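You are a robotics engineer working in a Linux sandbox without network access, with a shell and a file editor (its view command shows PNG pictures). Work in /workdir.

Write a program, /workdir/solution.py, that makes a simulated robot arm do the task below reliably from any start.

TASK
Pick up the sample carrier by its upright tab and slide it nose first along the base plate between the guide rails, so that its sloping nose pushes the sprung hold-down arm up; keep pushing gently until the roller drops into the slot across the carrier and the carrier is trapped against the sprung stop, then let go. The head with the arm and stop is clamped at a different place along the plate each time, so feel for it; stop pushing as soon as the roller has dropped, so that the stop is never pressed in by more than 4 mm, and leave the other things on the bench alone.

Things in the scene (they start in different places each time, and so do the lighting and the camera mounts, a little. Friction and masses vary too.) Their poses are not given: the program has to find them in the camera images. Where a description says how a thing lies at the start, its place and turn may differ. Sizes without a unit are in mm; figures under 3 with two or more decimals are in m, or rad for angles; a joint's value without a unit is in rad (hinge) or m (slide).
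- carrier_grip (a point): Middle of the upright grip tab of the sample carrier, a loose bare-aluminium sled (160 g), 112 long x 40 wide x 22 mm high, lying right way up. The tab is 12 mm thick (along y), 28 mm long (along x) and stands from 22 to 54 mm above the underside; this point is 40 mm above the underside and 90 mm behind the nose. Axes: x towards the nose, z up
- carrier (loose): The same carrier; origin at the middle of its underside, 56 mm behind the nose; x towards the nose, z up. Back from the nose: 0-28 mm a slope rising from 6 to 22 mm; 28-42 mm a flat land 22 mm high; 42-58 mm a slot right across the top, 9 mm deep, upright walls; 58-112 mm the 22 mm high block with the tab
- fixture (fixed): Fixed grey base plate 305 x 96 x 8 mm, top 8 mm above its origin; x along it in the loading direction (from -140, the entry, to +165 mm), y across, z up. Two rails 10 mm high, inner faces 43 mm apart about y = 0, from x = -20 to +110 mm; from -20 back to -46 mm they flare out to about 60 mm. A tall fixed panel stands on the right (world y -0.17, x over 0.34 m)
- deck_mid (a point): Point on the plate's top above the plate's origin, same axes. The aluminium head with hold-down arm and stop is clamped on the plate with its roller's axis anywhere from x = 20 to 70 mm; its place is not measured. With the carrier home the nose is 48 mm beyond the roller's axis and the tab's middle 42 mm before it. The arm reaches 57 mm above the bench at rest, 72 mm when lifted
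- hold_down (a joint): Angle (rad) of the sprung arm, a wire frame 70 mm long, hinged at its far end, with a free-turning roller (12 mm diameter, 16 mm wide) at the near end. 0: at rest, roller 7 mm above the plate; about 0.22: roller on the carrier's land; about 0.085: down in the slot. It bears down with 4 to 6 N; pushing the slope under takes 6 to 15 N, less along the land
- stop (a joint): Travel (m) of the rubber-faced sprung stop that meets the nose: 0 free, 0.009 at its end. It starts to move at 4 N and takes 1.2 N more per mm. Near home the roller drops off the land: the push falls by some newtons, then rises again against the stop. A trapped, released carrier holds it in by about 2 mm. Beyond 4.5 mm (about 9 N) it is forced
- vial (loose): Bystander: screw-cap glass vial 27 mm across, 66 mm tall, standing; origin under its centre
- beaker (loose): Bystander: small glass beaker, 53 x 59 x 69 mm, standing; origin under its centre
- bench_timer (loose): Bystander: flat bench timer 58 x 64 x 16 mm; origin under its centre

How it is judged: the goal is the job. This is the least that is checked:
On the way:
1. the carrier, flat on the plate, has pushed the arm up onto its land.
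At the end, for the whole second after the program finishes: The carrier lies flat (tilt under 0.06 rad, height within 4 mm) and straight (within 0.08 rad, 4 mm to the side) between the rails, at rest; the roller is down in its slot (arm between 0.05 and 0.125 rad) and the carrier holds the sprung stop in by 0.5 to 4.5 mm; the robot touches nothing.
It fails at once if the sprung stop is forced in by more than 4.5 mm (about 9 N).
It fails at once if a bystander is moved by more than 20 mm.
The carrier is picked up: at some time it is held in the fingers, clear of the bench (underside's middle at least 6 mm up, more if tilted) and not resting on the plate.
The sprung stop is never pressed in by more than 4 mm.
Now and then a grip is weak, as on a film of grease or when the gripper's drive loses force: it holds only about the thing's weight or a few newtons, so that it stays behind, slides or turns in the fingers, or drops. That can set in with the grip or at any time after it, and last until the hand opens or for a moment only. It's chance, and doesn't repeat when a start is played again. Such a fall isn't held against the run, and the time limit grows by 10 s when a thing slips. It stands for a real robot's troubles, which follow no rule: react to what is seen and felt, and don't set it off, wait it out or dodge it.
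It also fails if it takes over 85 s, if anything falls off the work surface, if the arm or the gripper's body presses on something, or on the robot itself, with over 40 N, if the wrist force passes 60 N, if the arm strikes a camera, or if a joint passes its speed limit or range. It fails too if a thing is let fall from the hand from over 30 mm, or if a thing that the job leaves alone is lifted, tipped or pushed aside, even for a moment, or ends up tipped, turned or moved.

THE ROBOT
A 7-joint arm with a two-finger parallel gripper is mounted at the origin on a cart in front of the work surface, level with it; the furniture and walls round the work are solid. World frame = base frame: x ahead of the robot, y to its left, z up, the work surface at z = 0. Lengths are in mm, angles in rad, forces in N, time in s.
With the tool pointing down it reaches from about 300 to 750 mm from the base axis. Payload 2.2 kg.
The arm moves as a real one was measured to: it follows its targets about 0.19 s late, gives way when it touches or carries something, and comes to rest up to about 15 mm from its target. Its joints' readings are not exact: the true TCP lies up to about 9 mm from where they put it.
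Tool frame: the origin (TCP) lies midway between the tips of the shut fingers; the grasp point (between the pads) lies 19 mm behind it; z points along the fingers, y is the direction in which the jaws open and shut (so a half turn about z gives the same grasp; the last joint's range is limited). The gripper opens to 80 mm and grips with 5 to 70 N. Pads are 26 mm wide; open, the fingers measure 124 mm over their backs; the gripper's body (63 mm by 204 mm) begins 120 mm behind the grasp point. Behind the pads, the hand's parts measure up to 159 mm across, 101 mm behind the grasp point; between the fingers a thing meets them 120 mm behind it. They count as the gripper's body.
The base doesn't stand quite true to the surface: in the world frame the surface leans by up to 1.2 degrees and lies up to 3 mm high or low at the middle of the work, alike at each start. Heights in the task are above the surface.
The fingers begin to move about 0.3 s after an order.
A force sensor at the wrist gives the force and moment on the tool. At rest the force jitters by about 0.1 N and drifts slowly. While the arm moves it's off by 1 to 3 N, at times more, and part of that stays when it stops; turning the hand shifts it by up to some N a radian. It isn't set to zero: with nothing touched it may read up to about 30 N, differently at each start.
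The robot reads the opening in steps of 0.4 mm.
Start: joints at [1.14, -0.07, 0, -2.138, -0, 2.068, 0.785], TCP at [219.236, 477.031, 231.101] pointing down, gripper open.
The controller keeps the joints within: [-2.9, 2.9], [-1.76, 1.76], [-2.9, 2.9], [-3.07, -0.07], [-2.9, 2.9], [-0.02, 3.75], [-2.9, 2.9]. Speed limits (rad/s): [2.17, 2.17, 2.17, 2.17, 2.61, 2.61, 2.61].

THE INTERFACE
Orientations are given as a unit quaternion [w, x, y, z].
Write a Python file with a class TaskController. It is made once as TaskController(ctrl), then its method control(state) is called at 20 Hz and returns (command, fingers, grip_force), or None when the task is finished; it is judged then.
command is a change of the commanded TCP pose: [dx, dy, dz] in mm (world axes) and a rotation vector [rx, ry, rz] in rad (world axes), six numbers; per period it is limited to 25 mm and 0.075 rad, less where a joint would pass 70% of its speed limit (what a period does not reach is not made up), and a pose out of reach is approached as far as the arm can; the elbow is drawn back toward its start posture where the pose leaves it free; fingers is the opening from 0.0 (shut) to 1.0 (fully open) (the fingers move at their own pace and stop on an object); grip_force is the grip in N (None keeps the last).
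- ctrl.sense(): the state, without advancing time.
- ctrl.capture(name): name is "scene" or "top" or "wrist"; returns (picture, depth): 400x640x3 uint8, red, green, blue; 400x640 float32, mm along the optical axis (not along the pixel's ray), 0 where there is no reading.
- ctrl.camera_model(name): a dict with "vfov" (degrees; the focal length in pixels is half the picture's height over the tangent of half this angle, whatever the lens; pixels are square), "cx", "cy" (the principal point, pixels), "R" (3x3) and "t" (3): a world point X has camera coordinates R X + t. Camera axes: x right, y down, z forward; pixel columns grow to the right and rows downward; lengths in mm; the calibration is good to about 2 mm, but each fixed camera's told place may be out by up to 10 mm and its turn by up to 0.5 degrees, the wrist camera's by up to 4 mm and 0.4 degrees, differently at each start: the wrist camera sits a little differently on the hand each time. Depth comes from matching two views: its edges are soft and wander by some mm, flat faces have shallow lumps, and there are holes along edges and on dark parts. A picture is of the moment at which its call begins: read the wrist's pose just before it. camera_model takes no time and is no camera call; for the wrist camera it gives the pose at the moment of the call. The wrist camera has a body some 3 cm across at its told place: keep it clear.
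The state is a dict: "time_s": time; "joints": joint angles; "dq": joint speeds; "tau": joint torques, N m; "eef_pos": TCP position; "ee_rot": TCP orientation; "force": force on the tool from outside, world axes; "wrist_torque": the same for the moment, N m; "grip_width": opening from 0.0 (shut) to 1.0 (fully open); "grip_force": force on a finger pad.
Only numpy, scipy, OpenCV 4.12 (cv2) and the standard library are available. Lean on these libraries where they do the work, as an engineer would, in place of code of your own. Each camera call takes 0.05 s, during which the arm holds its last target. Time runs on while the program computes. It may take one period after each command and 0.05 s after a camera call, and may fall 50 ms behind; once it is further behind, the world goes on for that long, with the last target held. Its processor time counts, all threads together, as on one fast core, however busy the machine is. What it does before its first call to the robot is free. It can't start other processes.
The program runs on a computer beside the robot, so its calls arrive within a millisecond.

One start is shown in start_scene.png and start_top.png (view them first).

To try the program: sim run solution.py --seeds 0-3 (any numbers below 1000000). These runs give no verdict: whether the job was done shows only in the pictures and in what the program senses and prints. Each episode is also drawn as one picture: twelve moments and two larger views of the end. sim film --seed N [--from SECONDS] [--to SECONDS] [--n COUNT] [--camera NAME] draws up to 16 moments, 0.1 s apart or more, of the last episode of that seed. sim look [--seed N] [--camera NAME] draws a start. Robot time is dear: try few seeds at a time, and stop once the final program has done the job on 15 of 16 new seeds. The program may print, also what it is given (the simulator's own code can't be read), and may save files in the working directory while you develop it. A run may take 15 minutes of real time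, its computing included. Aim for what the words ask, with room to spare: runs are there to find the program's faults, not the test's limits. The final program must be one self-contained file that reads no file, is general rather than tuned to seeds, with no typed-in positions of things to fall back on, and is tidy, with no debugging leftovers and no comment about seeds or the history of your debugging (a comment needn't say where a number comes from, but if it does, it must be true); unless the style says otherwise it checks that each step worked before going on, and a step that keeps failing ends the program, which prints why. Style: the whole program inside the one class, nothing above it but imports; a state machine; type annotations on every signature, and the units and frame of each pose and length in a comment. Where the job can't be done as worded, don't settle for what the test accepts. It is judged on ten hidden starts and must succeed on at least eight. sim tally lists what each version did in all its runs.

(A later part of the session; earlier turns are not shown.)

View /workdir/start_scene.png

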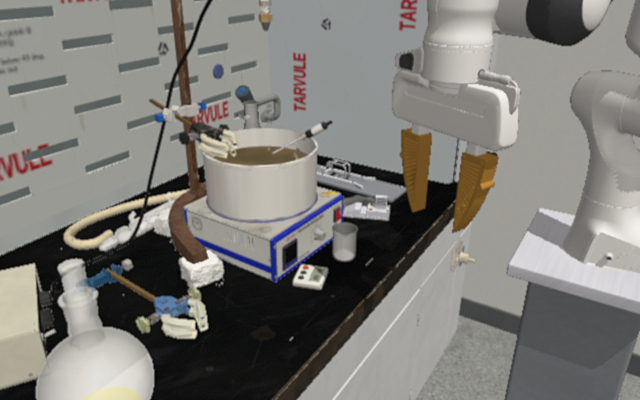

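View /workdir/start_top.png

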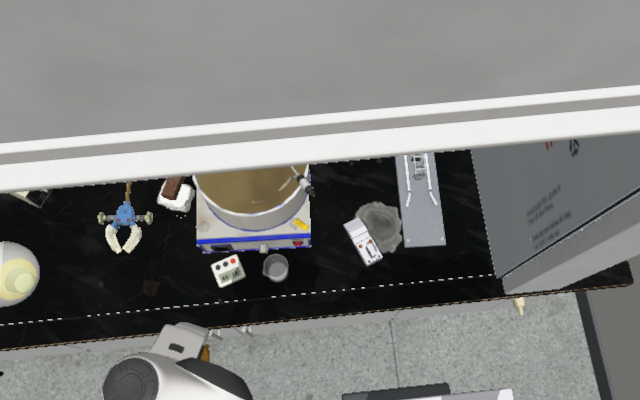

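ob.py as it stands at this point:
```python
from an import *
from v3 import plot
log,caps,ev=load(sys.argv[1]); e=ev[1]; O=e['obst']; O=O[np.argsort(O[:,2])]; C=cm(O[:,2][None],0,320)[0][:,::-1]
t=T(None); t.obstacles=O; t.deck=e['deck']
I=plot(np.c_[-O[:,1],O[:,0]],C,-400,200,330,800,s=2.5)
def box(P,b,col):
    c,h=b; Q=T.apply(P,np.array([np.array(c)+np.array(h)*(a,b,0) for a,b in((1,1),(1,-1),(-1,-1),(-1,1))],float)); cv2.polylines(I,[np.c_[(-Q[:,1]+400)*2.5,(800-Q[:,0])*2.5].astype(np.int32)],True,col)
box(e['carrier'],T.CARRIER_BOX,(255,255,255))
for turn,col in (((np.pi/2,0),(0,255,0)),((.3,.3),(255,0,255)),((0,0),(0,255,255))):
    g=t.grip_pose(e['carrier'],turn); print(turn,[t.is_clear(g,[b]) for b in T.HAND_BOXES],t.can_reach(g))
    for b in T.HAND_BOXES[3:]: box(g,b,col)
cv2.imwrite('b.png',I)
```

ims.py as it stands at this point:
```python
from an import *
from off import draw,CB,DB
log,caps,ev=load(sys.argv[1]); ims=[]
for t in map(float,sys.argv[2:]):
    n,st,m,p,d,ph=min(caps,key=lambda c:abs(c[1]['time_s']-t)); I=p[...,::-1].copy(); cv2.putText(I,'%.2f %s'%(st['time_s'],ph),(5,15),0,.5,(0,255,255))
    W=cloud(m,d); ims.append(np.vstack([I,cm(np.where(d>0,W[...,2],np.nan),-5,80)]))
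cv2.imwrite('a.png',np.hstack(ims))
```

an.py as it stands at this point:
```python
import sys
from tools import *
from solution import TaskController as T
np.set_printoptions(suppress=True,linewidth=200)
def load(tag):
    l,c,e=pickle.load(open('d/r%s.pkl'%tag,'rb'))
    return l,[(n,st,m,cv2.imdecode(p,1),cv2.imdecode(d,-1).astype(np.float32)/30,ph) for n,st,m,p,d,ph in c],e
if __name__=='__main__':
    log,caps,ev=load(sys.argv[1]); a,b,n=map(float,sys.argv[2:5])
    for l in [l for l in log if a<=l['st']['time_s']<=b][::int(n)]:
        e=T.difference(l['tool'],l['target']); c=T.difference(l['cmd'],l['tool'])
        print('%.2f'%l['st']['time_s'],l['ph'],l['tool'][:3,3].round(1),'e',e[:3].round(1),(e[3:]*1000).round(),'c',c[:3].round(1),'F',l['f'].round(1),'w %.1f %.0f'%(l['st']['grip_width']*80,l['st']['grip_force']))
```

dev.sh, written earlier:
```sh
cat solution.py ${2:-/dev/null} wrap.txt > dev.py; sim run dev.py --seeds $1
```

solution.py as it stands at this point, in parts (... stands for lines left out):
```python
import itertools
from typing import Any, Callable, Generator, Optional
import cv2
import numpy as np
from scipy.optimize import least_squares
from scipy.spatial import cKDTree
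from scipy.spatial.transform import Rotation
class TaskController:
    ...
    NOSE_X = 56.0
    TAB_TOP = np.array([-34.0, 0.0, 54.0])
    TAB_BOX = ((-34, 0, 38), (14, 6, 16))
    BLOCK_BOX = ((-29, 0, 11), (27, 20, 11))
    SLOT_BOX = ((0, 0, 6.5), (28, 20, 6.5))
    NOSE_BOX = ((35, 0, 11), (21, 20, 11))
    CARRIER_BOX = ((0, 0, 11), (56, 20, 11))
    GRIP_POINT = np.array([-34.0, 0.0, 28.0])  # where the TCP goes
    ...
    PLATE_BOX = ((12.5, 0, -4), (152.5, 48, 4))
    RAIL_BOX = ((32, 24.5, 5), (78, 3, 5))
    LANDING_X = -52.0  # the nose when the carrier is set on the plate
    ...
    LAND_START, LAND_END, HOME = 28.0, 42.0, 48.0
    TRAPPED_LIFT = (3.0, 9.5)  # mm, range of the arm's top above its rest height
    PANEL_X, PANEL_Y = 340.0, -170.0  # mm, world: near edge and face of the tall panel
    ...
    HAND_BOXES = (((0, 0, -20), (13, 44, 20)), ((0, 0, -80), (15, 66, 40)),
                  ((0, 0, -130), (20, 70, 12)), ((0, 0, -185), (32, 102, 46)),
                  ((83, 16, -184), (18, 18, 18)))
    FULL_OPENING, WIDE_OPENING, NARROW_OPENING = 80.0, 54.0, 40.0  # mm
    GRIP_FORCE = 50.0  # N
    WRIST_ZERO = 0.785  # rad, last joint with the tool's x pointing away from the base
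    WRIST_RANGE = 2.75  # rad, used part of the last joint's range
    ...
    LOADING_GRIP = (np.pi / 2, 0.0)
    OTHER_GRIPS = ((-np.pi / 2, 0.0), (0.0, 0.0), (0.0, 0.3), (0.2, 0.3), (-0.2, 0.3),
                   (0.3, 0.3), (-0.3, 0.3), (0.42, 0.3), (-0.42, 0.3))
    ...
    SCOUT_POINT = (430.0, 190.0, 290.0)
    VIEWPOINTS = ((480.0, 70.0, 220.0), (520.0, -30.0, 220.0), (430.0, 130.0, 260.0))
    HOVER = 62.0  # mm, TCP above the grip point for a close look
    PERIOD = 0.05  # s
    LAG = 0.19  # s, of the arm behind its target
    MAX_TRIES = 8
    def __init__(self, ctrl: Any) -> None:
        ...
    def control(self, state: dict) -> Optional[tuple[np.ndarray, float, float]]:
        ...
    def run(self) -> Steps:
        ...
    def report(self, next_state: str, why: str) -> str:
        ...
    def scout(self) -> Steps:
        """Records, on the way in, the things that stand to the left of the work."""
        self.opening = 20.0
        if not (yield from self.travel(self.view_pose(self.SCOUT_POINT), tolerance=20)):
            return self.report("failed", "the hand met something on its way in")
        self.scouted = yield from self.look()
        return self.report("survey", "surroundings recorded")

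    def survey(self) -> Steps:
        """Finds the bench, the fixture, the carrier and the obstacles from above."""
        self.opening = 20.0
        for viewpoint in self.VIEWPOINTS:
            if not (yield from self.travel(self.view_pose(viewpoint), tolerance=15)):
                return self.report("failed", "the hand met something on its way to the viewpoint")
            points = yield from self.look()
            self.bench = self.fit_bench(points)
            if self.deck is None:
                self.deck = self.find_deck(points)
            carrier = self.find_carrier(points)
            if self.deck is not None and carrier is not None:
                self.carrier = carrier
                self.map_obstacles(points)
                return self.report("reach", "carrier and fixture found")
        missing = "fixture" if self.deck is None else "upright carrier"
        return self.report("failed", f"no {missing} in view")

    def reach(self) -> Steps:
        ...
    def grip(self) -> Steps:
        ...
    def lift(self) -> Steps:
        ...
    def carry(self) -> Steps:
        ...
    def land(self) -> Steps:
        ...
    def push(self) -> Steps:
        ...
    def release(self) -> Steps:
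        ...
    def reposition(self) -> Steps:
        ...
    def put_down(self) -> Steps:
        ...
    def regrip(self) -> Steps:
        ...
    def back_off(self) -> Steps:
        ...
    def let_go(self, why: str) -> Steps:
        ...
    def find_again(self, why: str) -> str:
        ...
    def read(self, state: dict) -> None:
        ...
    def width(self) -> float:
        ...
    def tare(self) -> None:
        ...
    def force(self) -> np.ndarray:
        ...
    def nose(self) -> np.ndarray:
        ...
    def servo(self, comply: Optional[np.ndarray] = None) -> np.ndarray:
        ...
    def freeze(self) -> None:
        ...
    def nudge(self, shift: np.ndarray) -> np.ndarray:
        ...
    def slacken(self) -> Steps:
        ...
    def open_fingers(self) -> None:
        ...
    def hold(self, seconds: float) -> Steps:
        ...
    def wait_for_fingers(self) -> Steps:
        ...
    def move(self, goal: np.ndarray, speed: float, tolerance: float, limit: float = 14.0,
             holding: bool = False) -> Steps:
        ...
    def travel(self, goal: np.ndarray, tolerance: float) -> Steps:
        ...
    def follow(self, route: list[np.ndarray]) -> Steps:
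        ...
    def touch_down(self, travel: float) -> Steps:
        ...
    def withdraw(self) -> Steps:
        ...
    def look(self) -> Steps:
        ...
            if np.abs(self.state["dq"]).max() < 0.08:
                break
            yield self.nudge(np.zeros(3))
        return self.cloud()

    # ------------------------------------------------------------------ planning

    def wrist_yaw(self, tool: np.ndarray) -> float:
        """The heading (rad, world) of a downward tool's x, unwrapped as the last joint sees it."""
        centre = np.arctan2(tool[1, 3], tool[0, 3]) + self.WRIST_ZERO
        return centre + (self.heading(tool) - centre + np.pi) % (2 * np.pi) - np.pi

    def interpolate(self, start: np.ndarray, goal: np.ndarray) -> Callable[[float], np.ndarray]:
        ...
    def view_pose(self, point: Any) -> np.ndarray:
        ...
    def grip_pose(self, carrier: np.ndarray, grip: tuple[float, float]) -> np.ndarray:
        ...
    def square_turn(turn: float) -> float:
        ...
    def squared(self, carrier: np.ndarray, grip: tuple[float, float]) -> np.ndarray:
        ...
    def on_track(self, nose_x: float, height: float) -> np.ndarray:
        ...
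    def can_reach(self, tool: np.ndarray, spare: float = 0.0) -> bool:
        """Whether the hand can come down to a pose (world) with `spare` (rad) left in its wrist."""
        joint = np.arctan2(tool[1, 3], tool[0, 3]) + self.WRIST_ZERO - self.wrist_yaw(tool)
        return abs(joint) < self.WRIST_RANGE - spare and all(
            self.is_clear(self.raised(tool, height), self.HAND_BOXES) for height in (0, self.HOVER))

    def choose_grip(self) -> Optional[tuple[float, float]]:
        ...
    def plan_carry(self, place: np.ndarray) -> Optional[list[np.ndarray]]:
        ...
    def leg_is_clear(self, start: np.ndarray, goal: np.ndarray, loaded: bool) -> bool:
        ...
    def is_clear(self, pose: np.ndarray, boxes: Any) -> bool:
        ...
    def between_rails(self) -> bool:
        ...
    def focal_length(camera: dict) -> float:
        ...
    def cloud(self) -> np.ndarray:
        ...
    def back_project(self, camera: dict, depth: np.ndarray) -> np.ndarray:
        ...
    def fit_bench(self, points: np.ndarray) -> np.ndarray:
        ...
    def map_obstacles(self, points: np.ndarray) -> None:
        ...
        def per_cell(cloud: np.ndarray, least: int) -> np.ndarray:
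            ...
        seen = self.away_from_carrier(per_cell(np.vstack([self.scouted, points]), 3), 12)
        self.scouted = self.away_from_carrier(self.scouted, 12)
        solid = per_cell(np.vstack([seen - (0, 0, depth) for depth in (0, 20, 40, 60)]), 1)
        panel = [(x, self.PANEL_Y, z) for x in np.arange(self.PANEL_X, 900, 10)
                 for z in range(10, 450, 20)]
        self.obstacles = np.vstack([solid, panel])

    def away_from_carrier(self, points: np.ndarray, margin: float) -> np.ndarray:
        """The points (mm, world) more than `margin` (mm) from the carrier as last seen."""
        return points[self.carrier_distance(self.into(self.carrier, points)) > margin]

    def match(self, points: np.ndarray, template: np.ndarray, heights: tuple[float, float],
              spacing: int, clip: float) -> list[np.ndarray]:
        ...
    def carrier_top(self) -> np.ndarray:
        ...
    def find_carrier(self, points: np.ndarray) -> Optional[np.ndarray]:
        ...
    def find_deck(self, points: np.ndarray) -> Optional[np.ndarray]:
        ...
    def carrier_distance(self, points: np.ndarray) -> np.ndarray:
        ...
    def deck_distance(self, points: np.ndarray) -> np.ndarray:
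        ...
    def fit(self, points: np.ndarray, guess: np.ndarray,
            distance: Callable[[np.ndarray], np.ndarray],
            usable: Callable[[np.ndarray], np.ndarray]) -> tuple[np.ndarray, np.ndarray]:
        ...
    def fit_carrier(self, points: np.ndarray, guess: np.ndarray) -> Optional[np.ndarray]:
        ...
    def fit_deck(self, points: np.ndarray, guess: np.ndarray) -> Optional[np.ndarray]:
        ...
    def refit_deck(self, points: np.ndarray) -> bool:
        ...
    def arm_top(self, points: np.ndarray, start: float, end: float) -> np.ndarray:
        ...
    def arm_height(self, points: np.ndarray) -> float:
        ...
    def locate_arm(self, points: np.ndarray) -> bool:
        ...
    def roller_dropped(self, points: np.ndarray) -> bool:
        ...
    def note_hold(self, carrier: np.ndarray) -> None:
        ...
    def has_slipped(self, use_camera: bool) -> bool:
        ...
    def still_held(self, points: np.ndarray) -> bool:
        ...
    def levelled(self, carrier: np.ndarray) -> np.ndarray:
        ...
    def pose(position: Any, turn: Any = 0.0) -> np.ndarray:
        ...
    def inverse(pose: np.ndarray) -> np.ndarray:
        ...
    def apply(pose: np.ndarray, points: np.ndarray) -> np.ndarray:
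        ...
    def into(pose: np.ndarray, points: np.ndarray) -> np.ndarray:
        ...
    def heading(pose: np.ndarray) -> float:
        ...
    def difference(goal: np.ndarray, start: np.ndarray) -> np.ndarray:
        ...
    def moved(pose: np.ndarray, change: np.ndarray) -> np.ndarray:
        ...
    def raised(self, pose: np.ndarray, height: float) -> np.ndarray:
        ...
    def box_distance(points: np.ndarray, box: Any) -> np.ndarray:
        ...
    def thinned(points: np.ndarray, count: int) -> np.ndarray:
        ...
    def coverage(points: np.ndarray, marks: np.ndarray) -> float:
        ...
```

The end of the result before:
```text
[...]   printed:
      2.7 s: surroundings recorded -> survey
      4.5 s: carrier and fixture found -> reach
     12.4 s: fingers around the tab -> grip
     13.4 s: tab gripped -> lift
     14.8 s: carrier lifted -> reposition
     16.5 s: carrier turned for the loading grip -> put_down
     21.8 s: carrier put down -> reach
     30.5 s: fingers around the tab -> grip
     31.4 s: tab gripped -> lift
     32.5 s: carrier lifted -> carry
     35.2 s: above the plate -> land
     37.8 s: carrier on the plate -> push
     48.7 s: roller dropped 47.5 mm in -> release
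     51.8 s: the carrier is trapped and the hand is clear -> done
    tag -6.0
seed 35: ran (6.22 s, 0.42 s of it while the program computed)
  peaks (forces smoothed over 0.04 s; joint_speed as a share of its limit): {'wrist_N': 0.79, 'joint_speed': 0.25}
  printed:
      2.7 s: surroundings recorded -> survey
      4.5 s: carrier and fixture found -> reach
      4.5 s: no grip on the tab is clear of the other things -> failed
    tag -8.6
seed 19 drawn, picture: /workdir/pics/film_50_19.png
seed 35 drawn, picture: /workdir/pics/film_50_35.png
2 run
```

```bash
cd /workdir; python3 ob.py -8.6; python3 ims.py -8.6 2.6 4; cp a.png c.png; python3 ims.py -6.0 9 13.2 14.7; python3 - <<'E'
from an import *
for tag in ('-8.6','-6.0'):
    log,caps,ev=load(tag); e=ev[1]; t=T(None); t.obstacles=e['obst']; t.deck=e['deck']; t.bench=e['bench']; t.carrier=C=e['carrier']
    print(T.apply(C,T.GRIP_POINT),T.heading(C),max(abs(l['st']['joints'][6]) for l in log))
    for g in (T.LOADING_GRIP,)+T.OTHER_GRIPS:
        tool=t.grip_pose(C,g); print(g,round(np.arctan2(tool[1, 3], tool[0, 3]) + .785 - t.wrist_yaw(tool),2),[[int(t.is_clear(t.raised(tool,h),[b])) for b in T.HAND_BOXES] for h in (0,62)],t.is_clear(t.raised(t.squared(C,g),24),[T.CARRIER_BOX]))
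E
```

View /workdir/b.png

View /workdir/c.png

View /workdir/a.png

```text
(1.5707963267948966, 0) [True, True, True, False, True] False
(0.3, 0.3) [True, True, True, True, True] False
(0, 0) [True, True, True, False, True] False
[623.3358989  134.29711673  24.23791963] -2.278329946418543 0.7850057567663079
(1.5707963267948966, 0.0) 1.7 [[1, 1, 1, 0, 1], [1, 1, 0, 1, 1]] True
(-1.5707963267948966, 0.0) -1.44 [[1, 1, 1, 0, 0], [1, 1, 0, 1, 0]] True
(0.0, 0.0) -3.01 [[1, 1, 1, 0, 1], [1, 1, 1, 0, 1]] True
(0.0, 0.3) -3.01 [[1, 1, 1, 1, 1], [1, 1, 1, 1, 1]] True
(0.2, 0.3) 3.07 [[1, 1, 1, 1, 1], [1, 1, 1, 1, 1]] True
(-0.2, 0.3) -2.81 [[1, 1, 1, 1, 0], [1, 1, 1, 0, 0]] True
(0.3, 0.3) 2.97 [[1, 1, 1, 1, 1], [1, 1, 1, 1, 1]] True
(-0.3, 0.3) -2.71 [[1, 1, 1, 0, 0], [1, 1, 1, 0, 0]] True
(0.42, 0.3) 2.85 [[1, 1, 1, 0, 1], [1, 1, 1, 1, 1]] True
(-0.42, 0.3) -2.59 [[1, 1, 1, 0, 0], [1, 1, 1, 0, 0]] True
[565.86712688 157.60749393  29.70508432] -2.1025972493856075 2.323495604000026
(1.5707963267948966, 0.0) 1.59 [[1, 0, 0, 0, 1], [1, 0, 0, 0, 1]] True
(-1.5707963267948966, 0.0) -1.55 [[1, 0, 0, 0, 1], [1, 0, 0, 0, 1]] True
(0.0, 0.0) -3.12 [[1, 1, 1, 0, 1], [1, 1, 1, 0, 1]] True
(0.0, 0.3) -3.13 [[1, 1, 1, 1, 1], [1, 1, 1, 1, 1]] True
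(0.2, 0.3) 2.96 [[1, 1, 1, 1, 1], [1, 1, 1, 1, 1]] True
(-0.2, 0.3) -2.93 [[1, 1, 1, 1, 1], [1, 1, 1, 1, 1]] True
(0.3, 0.3) 2.86 [[1, 1, 1, 1, 1], [1, 1, 1, 1, 1]] True
(-0.3, 0.3) -2.83 [[1, 1, 1, 1, 1], [1, 1, 1, 1, 1]] True
(0.42, 0.3) 2.74 [[1, 1, 1, 1, 1], [1, 1, 1, 1, 1]] True
(-0.42, 0.3) -2.71 [[1, 1, 1, 1, 1], [1, 1, 1, 1, 1]] True
```

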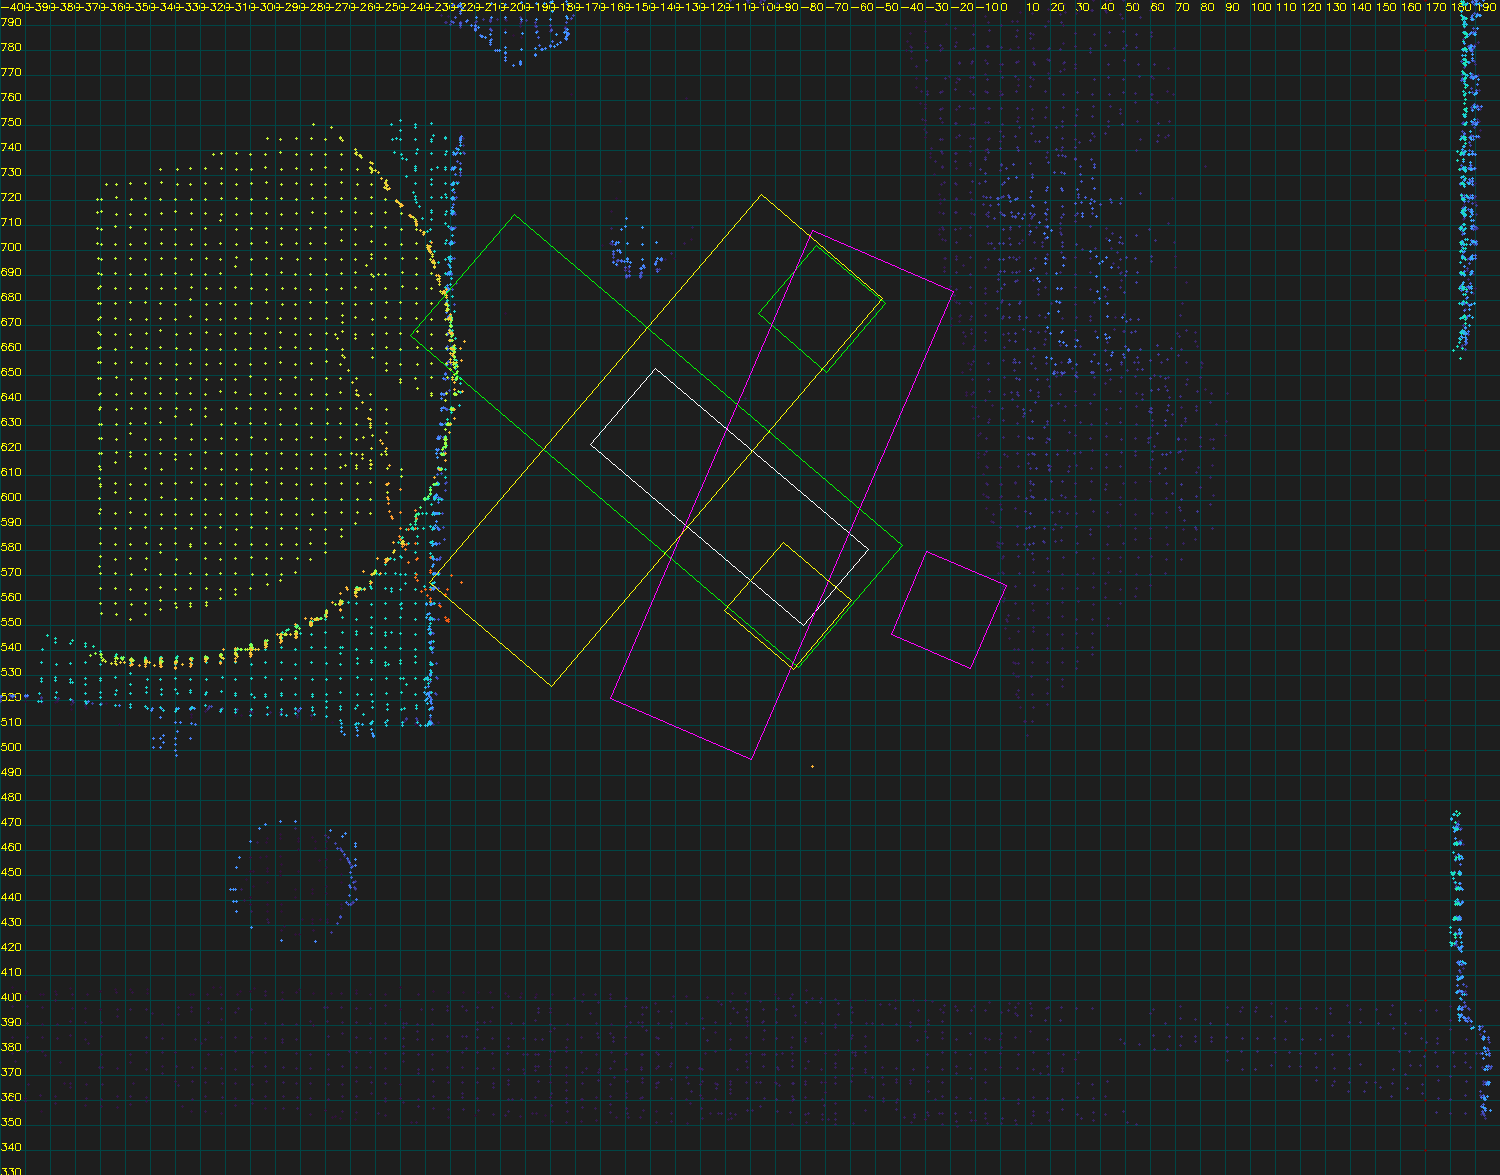

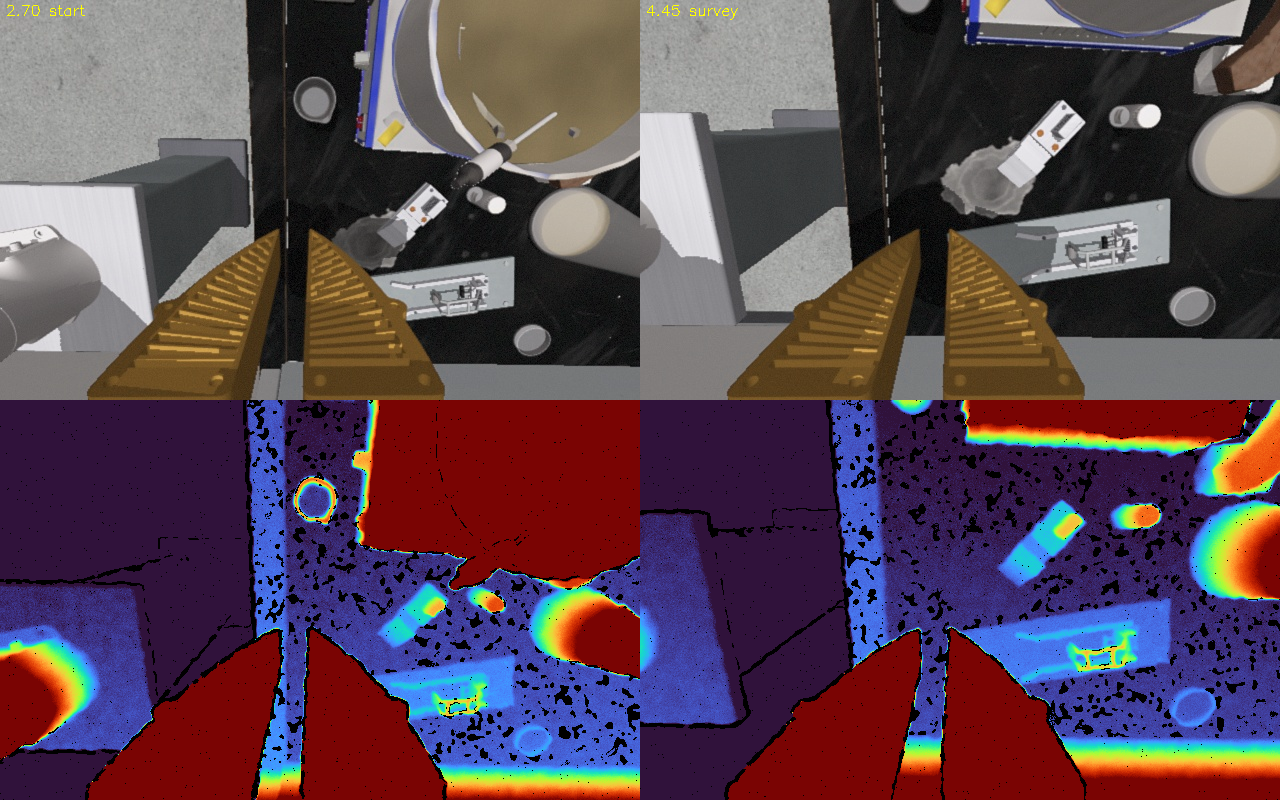

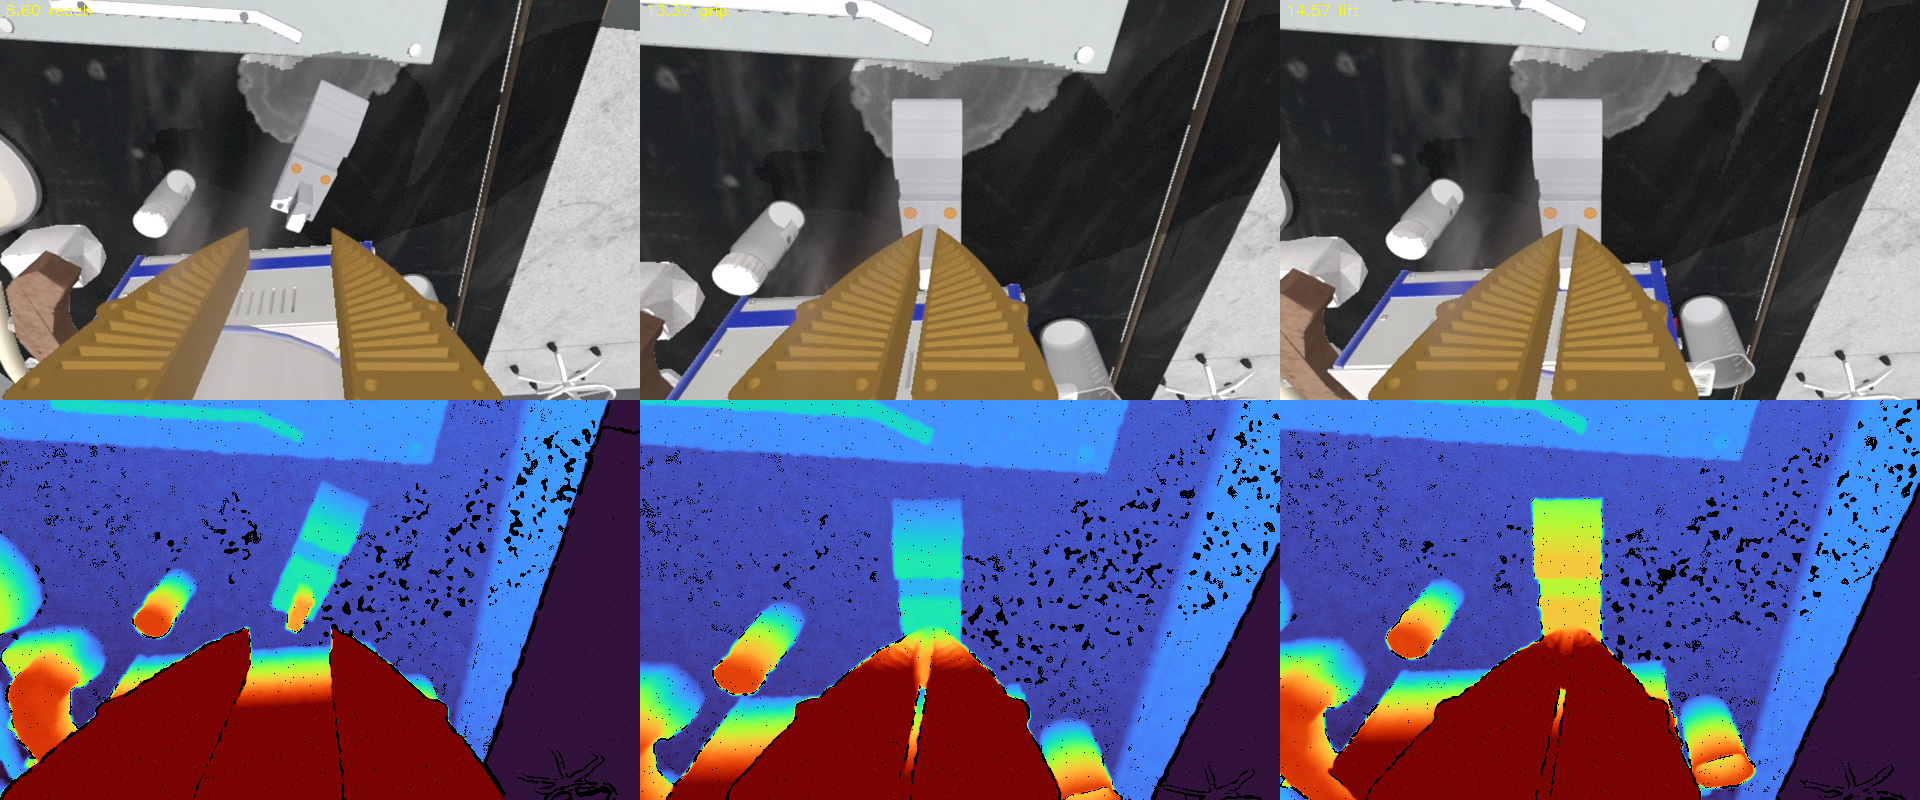

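```bash
cd /workdir; python3 - <<'E'
from an import *
for tag in ('-6.0','-0.3','-12.1'):
    log,caps,ev=load(tag); t=T(None)
    for l in log[60:640:30]:
        tool=l['tool']; print(tag,round(l['st']['time_s'],1),round(np.arctan2(tool[1, 3], tool[0, 3]) + .785 - t.wrist_yaw(tool),2),l['st']['joints'].round(2))
E
```

```text
-6.0 3.0 -0.4 [ 0.71 -0.28 -0.28 -2.2  -0.1   1.93 -0.32]
-6.0 4.9 -0.65 [ 0.44 -0.18 -0.29 -2.29 -0.06  2.11 -0.6 ]
-6.0 6.4 0.53 [ 0.29 -0.06 -0.14 -2.29  0.11  2.25  0.42]
-6.0 7.9 2.42 [ 0.27  0.19 -0.1  -2.18  0.41  2.41  2.04]
-6.0 9.5 2.77 [ 0.2   0.29 -0.02 -2.17  0.47  2.49  2.3 ]
-6.0 11.0 2.76 [ 0.15  0.28  0.03 -2.18  0.47  2.51  2.29]
-6.0 12.5 2.77 [ 0.12  0.35  0.08 -2.18  0.47  2.58  2.29]
-6.0 14.2 2.76 [ 0.1   0.34  0.1  -2.17  0.45  2.58  2.3 ]
-6.0 16.2 2.46 [ 0.08  0.2   0.14 -2.3   0.42  2.46  2.01]
-6.0 17.7 2.4 [ 0.08  0.21  0.14 -2.34  0.41  2.47  1.94]
-6.0 19.2 2.4 [ 0.08  0.24  0.14 -2.33  0.44  2.51  1.93]
-6.0 20.7 2.39 [ 0.09  0.19  0.13 -2.32  0.44  2.46  1.93]
-6.0 22.3 2.4 [ 0.11  0.1   0.09 -2.31  0.39  2.35  1.99]
-6.0 23.8 2.39 [ 0.14 -0.08  0.05 -2.19  0.33  2.07  2.09]
-6.0 25.3 0.87 [ 0.28 -0.06  0.06 -2.15  0.    2.07  0.87]
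-6.0 26.8 0.85 [ 0.28  0.08  0.05 -2.31 -0.02  2.39  0.88]
-6.0 28.4 0.86 [ 0.3   0.16  0.03 -2.34 -0.03  2.5   0.89]
-6.0 29.9 0.86 [ 0.31  0.19  0.02 -2.35 -0.03  2.53  0.89]
-6.0 31.5 0.86 [ 0.32  0.23  0.01 -2.35 -0.03  2.57  0.89]
-6.0 33.3 0.51 [ 0.28  0.14 -0.01 -2.4  -0.03  2.52  0.54]
-0.3 3.0 -0.66 [ 0.58 -0.18 -0.42 -2.28 -0.1   2.11 -0.58]
-0.3 4.8 -0.56 [ 0.4  -0.15 -0.25 -2.28 -0.05  2.14 -0.52]
-0.3 6.5 0.34 [ 0.31  0.15 -0.15 -2.27  0.01  2.42  0.34]
-0.3 8.0 0.36 [ 0.26  0.19 -0.09 -2.3   0.01  2.49  0.36]
-0.3 9.5 0.36 [ 0.24  0.25 -0.07 -2.32 -0.    2.57  0.37]
-0.3 11.1 0.36 [ 0.22  0.25 -0.05 -2.31 -0.01  2.57  0.37]
-0.3 13.0 0.69 [ 0.22  0.2  -0.05 -2.3  -0.02  2.51  0.71]
-0.3 14.5 0.78 [ 0.22  0.23 -0.05 -2.31 -0.02  2.54  0.81]
-0.3 16.0 0.77 [ 0.21  0.27 -0.04 -2.31 -0.02  2.59  0.8 ]
-0.3 17.5 0.77 [ 0.21  0.21 -0.04 -2.3  -0.02  2.54  0.8 ]
-0.3 19.2 0.74 [ 0.2   0.14 -0.03 -2.29 -0.03  2.44  0.76]
-0.3 20.7 -0.8 [ 0.12  0.13  0.05 -2.3  -0.03  2.45 -0.77]
-0.3 22.2 -2.35 [ 0.08  0.12  0.09 -2.29 -0.04  2.42 -2.31]
-0.3 23.8 -2.38 [ 0.1   0.21  0.07 -2.26 -0.05  2.47 -2.34]
-0.3 25.3 -2.38 [ 0.13  0.21  0.04 -2.28 -0.05  2.49 -2.33]
-0.3 26.8 -2.38 [ 0.14  0.27  0.03 -2.28 -0.05  2.56 -2.33]
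-0.3 28.7 -2.38 [ 0.15  0.22  0.02 -2.27 -0.05  2.5  -2.33]
-0.3 30.5 -1.17 [ 0.05  0.02 -0.16 -2.54 -0.03  2.56 -1.14]
-0.3 32.5 -1.03 [-0.02  0.01 -0.12 -2.56 -0.03  2.58 -1.  ]
-0.3 34.2 -1.05 [-0.06  0.07 -0.08 -2.55 -0.03  2.61 -1.01]
-12.1 3.0 -0.66 [ 0.58 -0.18 -0.42 -2.28 -0.1   2.11 -0.58]
-12.1 4.8 -0.77 [ 0.41 -0.14 -0.27 -2.27 -0.05  2.13 -0.73]
-12.1 6.3 -2.0 [ 0.18  0.42 -0.1  -1.88  0.04  2.28 -2.03]
-12.1 8.0 -1.97 [ 0.16  0.4  -0.07 -1.93  0.03  2.33 -1.98]
-12.1 9.5 -1.96 [ 0.15  0.45 -0.05 -1.93  0.02  2.39 -1.97]
-12.1 11.1 -1.96 [ 0.14  0.49 -0.04 -1.93  0.01  2.42 -1.96]
-12.1 12.9 -1.9 [ 0.13  0.44 -0.04 -1.95  0.01  2.37 -1.9 ]
-12.1 14.7 -0.9 [ 0.02  0.01 -0.19 -2.56 -0.01  2.58 -0.89]
-12.1 16.7 -0.91 [-0.05  0.03 -0.13 -2.57 -0.02  2.6  -0.88]
-12.1 18.4 -0.91 [-0.1   0.07 -0.08 -2.55 -0.01  2.62 -0.9 ]
-12.1 19.9 -0.91 [-0.12  0.12 -0.05 -2.5  -0.01  2.64 -0.9 ]
-12.1 21.4 -0.9 [-0.13  0.19 -0.04 -2.39 -0.01  2.58 -0.89]
-12.1 22.9 -0.89 [-0.13  0.27 -0.03 -2.27 -0.01  2.54 -0.88]
-12.1 24.4 -0.89 [-0.13  0.32 -0.02 -2.19 -0.01  2.5  -0.88]
-12.1 25.9 -0.88 [-0.13  0.36 -0.02 -2.13 -0.01  2.48 -0.87]
-12.1 27.4 -0.88 [-0.13  0.39 -0.02 -2.08 -0.01  2.47 -0.87]
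-12.1 28.9 -0.88 [-0.13  0.4  -0.02 -2.05 -0.01  2.46 -0.87]
-12.1 30.6 -0.88 [-0.13  0.43 -0.01 -2.02 -0.01  2.45 -0.87]
-12.1 32.2 -0.88 [-0.13  0.43 -0.01 -2.01 -0.01  2.44 -0.87]
-12.1 33.7 -0.87 [-0.13  0.32 -0.01 -2.   -0.01  2.32 -0.87]
```

```bash
cd /workdir; python3 - <<'E'
s=open('solution.py').read()
def rep(a,b):
    global s
    assert s.count(a)==1,a
    s=s.replace(a,b)
rep('''    def wrist_yaw(self''','''    def wrist_centre(self, tool: np.ndarray) -> float:
        """The heading (rad, world) that a tool so placed and leant has with the last joint at 0."""
        bearing = np.arctan2(tool[1, 3], tool[0, 3])
        sideways_lean = tool[:2, 2] @ (-np.sin(bearing), np.cos(bearing))
        return bearing + self.WRIST_ZERO - 1.5 * sideways_lean

    def wrist_yaw(self''')
rep("centre = np.arctan2(tool[1, 3], tool[0, 3]) + self.WRIST_ZERO","centre = self.wrist_centre(tool)")
rep("joint = np.arctan2(tool[1, 3], tool[0, 3]) + self.WRIST_ZERO - self","joint = self.wrist_centre(tool) - self")
rep("self.scouted = yield from self.look()","self.scouted = self.away_from_hand((yield from self.look()))")
rep("self.map_obstacles(points)","self.map_obstacles(self.away_from_hand(points))")
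rep('''    def away_from_carrier(''','''    def away_from_hand(self, points: np.ndarray) -> np.ndarray:
        """The points (mm, world) too far from the TCP to be smear from the fingertips."""
        return points[np.linalg.norm(points - self.tool[:3, 3], axis=1) > 90]

    def away_from_carrier(''')
open('solution.py','w').write(s)
E
cat > inject.txt <<'E'


_B0 = TaskController
class TaskController(_B0):
    def control(s,st):
        r=super().control(st)
        if r is None: return r
        if not hasattr(s,'fired'): s.fired=None
        y=s.into(s.deck,(s.tool@s.carrier_in_tool)[:3,3])[1] if s.deck is not None else 999
        past=s.nose()[0]-s.roller_x if s.roller_x is not None else -999
        cond,kind={'+6.8':(s.phase=='carry' and y<50,'drop'),'+7.4':(s.phase=='push' and past>12,'weak'),'-12.1':(s.phase=='push' and past>42.5,'weak'),
                   '+2.2':(s.phase=='carry' and y<120,'drop')}.get(s.tag,(False,''))
        if cond and s.fired is None: s.fired=st['time_s']; s.on=True; print('INJECT',kind,round(st['time_s'],1))
        if s.fired is not None:
            if kind=='drop' and st['time_s']<s.fired+0.25: return r[0],0.42,r[2]
            if r[1]>0: s.on=False
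            if kind=='weak' and s.on: return r[0],r[1],5.0
        return r
E
bash dev.sh 35,3,0,36,1 inject.txt
```

```text
seed 35: ran (72.48 s, 4.78 s of it while the program computed)
  peaks (forces smoothed over 0.04 s; joint_speed as a share of its limit): {'wrist_N': 5.64, 'joint_speed': 0.54}
  printed:
      2.7 s: surroundings recorded -> survey
      4.5 s: carrier and fixture found -> reach
     12.4 s: fingers around the tab -> grip
     13.4 s: tab gripped -> lift
     14.9 s: carrier lifted -> reposition
     28.4 s: carrier turned for the loading grip -> put_down
     35.8 s: carrier put down -> reach
     48.0 s: fingers around the tab -> grip
     48.8 s: tab gripped -> lift
     49.9 s: carrier lifted -> carry
     54.2 s: above the plate -> land
     57.0 s: carrier on the plate -> push
     67.4 s: roller dropped 47.4 mm in -> release
     70.5 s: the carrier is trapped and the hand is clear -> done
    tag -8.6
seed 3: ran (44.95 s, 1.3 s of it while the program computed)
  peaks (forces smoothed over 0.04 s; joint_speed as a share of its limit): {'wrist_N': 12.88, 'joint_speed': 0.6}
  printed:
      2.7 s: surroundings recorded -> survey
      4.5 s: carrier and fixture found -> reach
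     10.5 s: fingers around the tab -> grip
     11.4 s: tab gripped -> lift
     12.7 s: carrier lifted -> carry
    INJECT drop 14.3
     14.6 s: the carrier slipped or met something -> put_down
     18.7 s: carrier put down -> reach
     23.4 s: fingers around the tab -> grip
     24.2 s: tab gripped -> lift
     25.6 s: carrier lifted -> carry
     26.8 s: above the plate -> land
     29.6 s: carrier on the plate -> push
     40.0 s: roller dropped 47.4 mm in -> release
     43.1 s: the carrier is trapped and the hand is clear -> done
    tag +6.8
seed 0: ran (35.97 s, 1.07 s of it while the program computed)
  peaks (forces smoothed over 0.04 s; joint_speed as a share of its limit): {'wrist_N': 8.14, 'joint_speed': 0.47}
  printed:
      2.7 s: surroundings recorded -> survey
      4.5 s: carrier and fixture found -> reach
      8.9 s: fingers around the tab -> grip
      9.7 s: tab gripped -> lift
     10.8 s: carrier lifted -> carry
     13.7 s: above the plate -> land
     16.5 s: carrier on the plate -> push
    INJECT weak 23.4
     23.5 s: the grip has weakened -> regrip
     24.5 s: fingers opened -> grip
     25.2 s: tab gripped -> push
     31.1 s: roller dropped 47.4 mm in -> release
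     34.2 s: the carrier is trapped and the hand is clear -> done
    tag +7.4
seed 36: ran (38.55 s, 1.05 s of it while the program computed)
  peaks (forces smoothed over 0.04 s; joint_speed as a share of its limit): {'wrist_N': 6.07, 'joint_speed': 0.45}
  printed:
      2.7 s: surroundings recorded -> survey
      4.5 s: carrier and fixture found -> reach
     10.4 s: fingers around the tab -> grip
     11.5 s: weak grip (4 N) -> regrip
     12.3 s: fingers opened -> grip
     13.1 s: tab gripped -> lift
     14.5 s: carrier lifted -> carry
     18.1 s: above the plate -> land
     20.3 s: carrier on the plate -> push
    INJECT weak 31.3
     31.4 s: the grip has weakened -> regrip
     32.4 s: fingers opened -> grip
     33.1 s: tab gripped -> push
     33.6 s: roller dropped 46.9 mm in -> release
     36.7 s: the carrier is trapped and the hand is clear -> done
    tag -12.1
seed 1: ran (57.33 s, 1.48 s of it while the program computed)
  peaks (forces smoothed over 0.04 s; joint_speed as a share of its limit): {'wrist_N': 6.12, 'joint_speed': 0.54}
  printed:
      2.7 s: surroundings recorded -> survey
      4.5 s: carrier and fixture found -> reach
     11.2 s: fingers around the tab -> grip
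     12.1 s: tab gripped -> lift
     13.3 s: carrier lifted -> carry
    INJECT drop 14.6
     15.0 s: the carrier slipped or met something -> put_down
     18.9 s: carrier put down -> reach
     23.3 s: fingers around the tab -> grip
     24.1 s: tab gripped -> lift
     25.1 s: carrier lifted -> carry
     26.0 s: the carrier slipped or met something -> put_down
     30.4 s: carrier put down -> reach
     35.2 s: fingers around the tab -> grip
     36.1 s: tab gripped -> lift
     37.4 s: carrier lifted -> carry
     38.8 s: above the plate -> land
     41.4 s: carrier on the plate -> push
     52.4 s: roller dropped 47.6 mm in -> release
     55.5 s: the carrier is trapped and the hand is clear -> done
    tag +2.2
seed 0 drawn, picture: /workdir/pics/film_55_0.png
seed 1 drawn, picture: /workdir/pics/film_55_1.png
seed 3 drawn, picture: /workdir/pics/film_55_3.png
seed 35 drawn, picture: /workdir/pics/film_55_35.png
seed 36 drawn, picture: /workdir/pics/film_55_36.png
5 run
```

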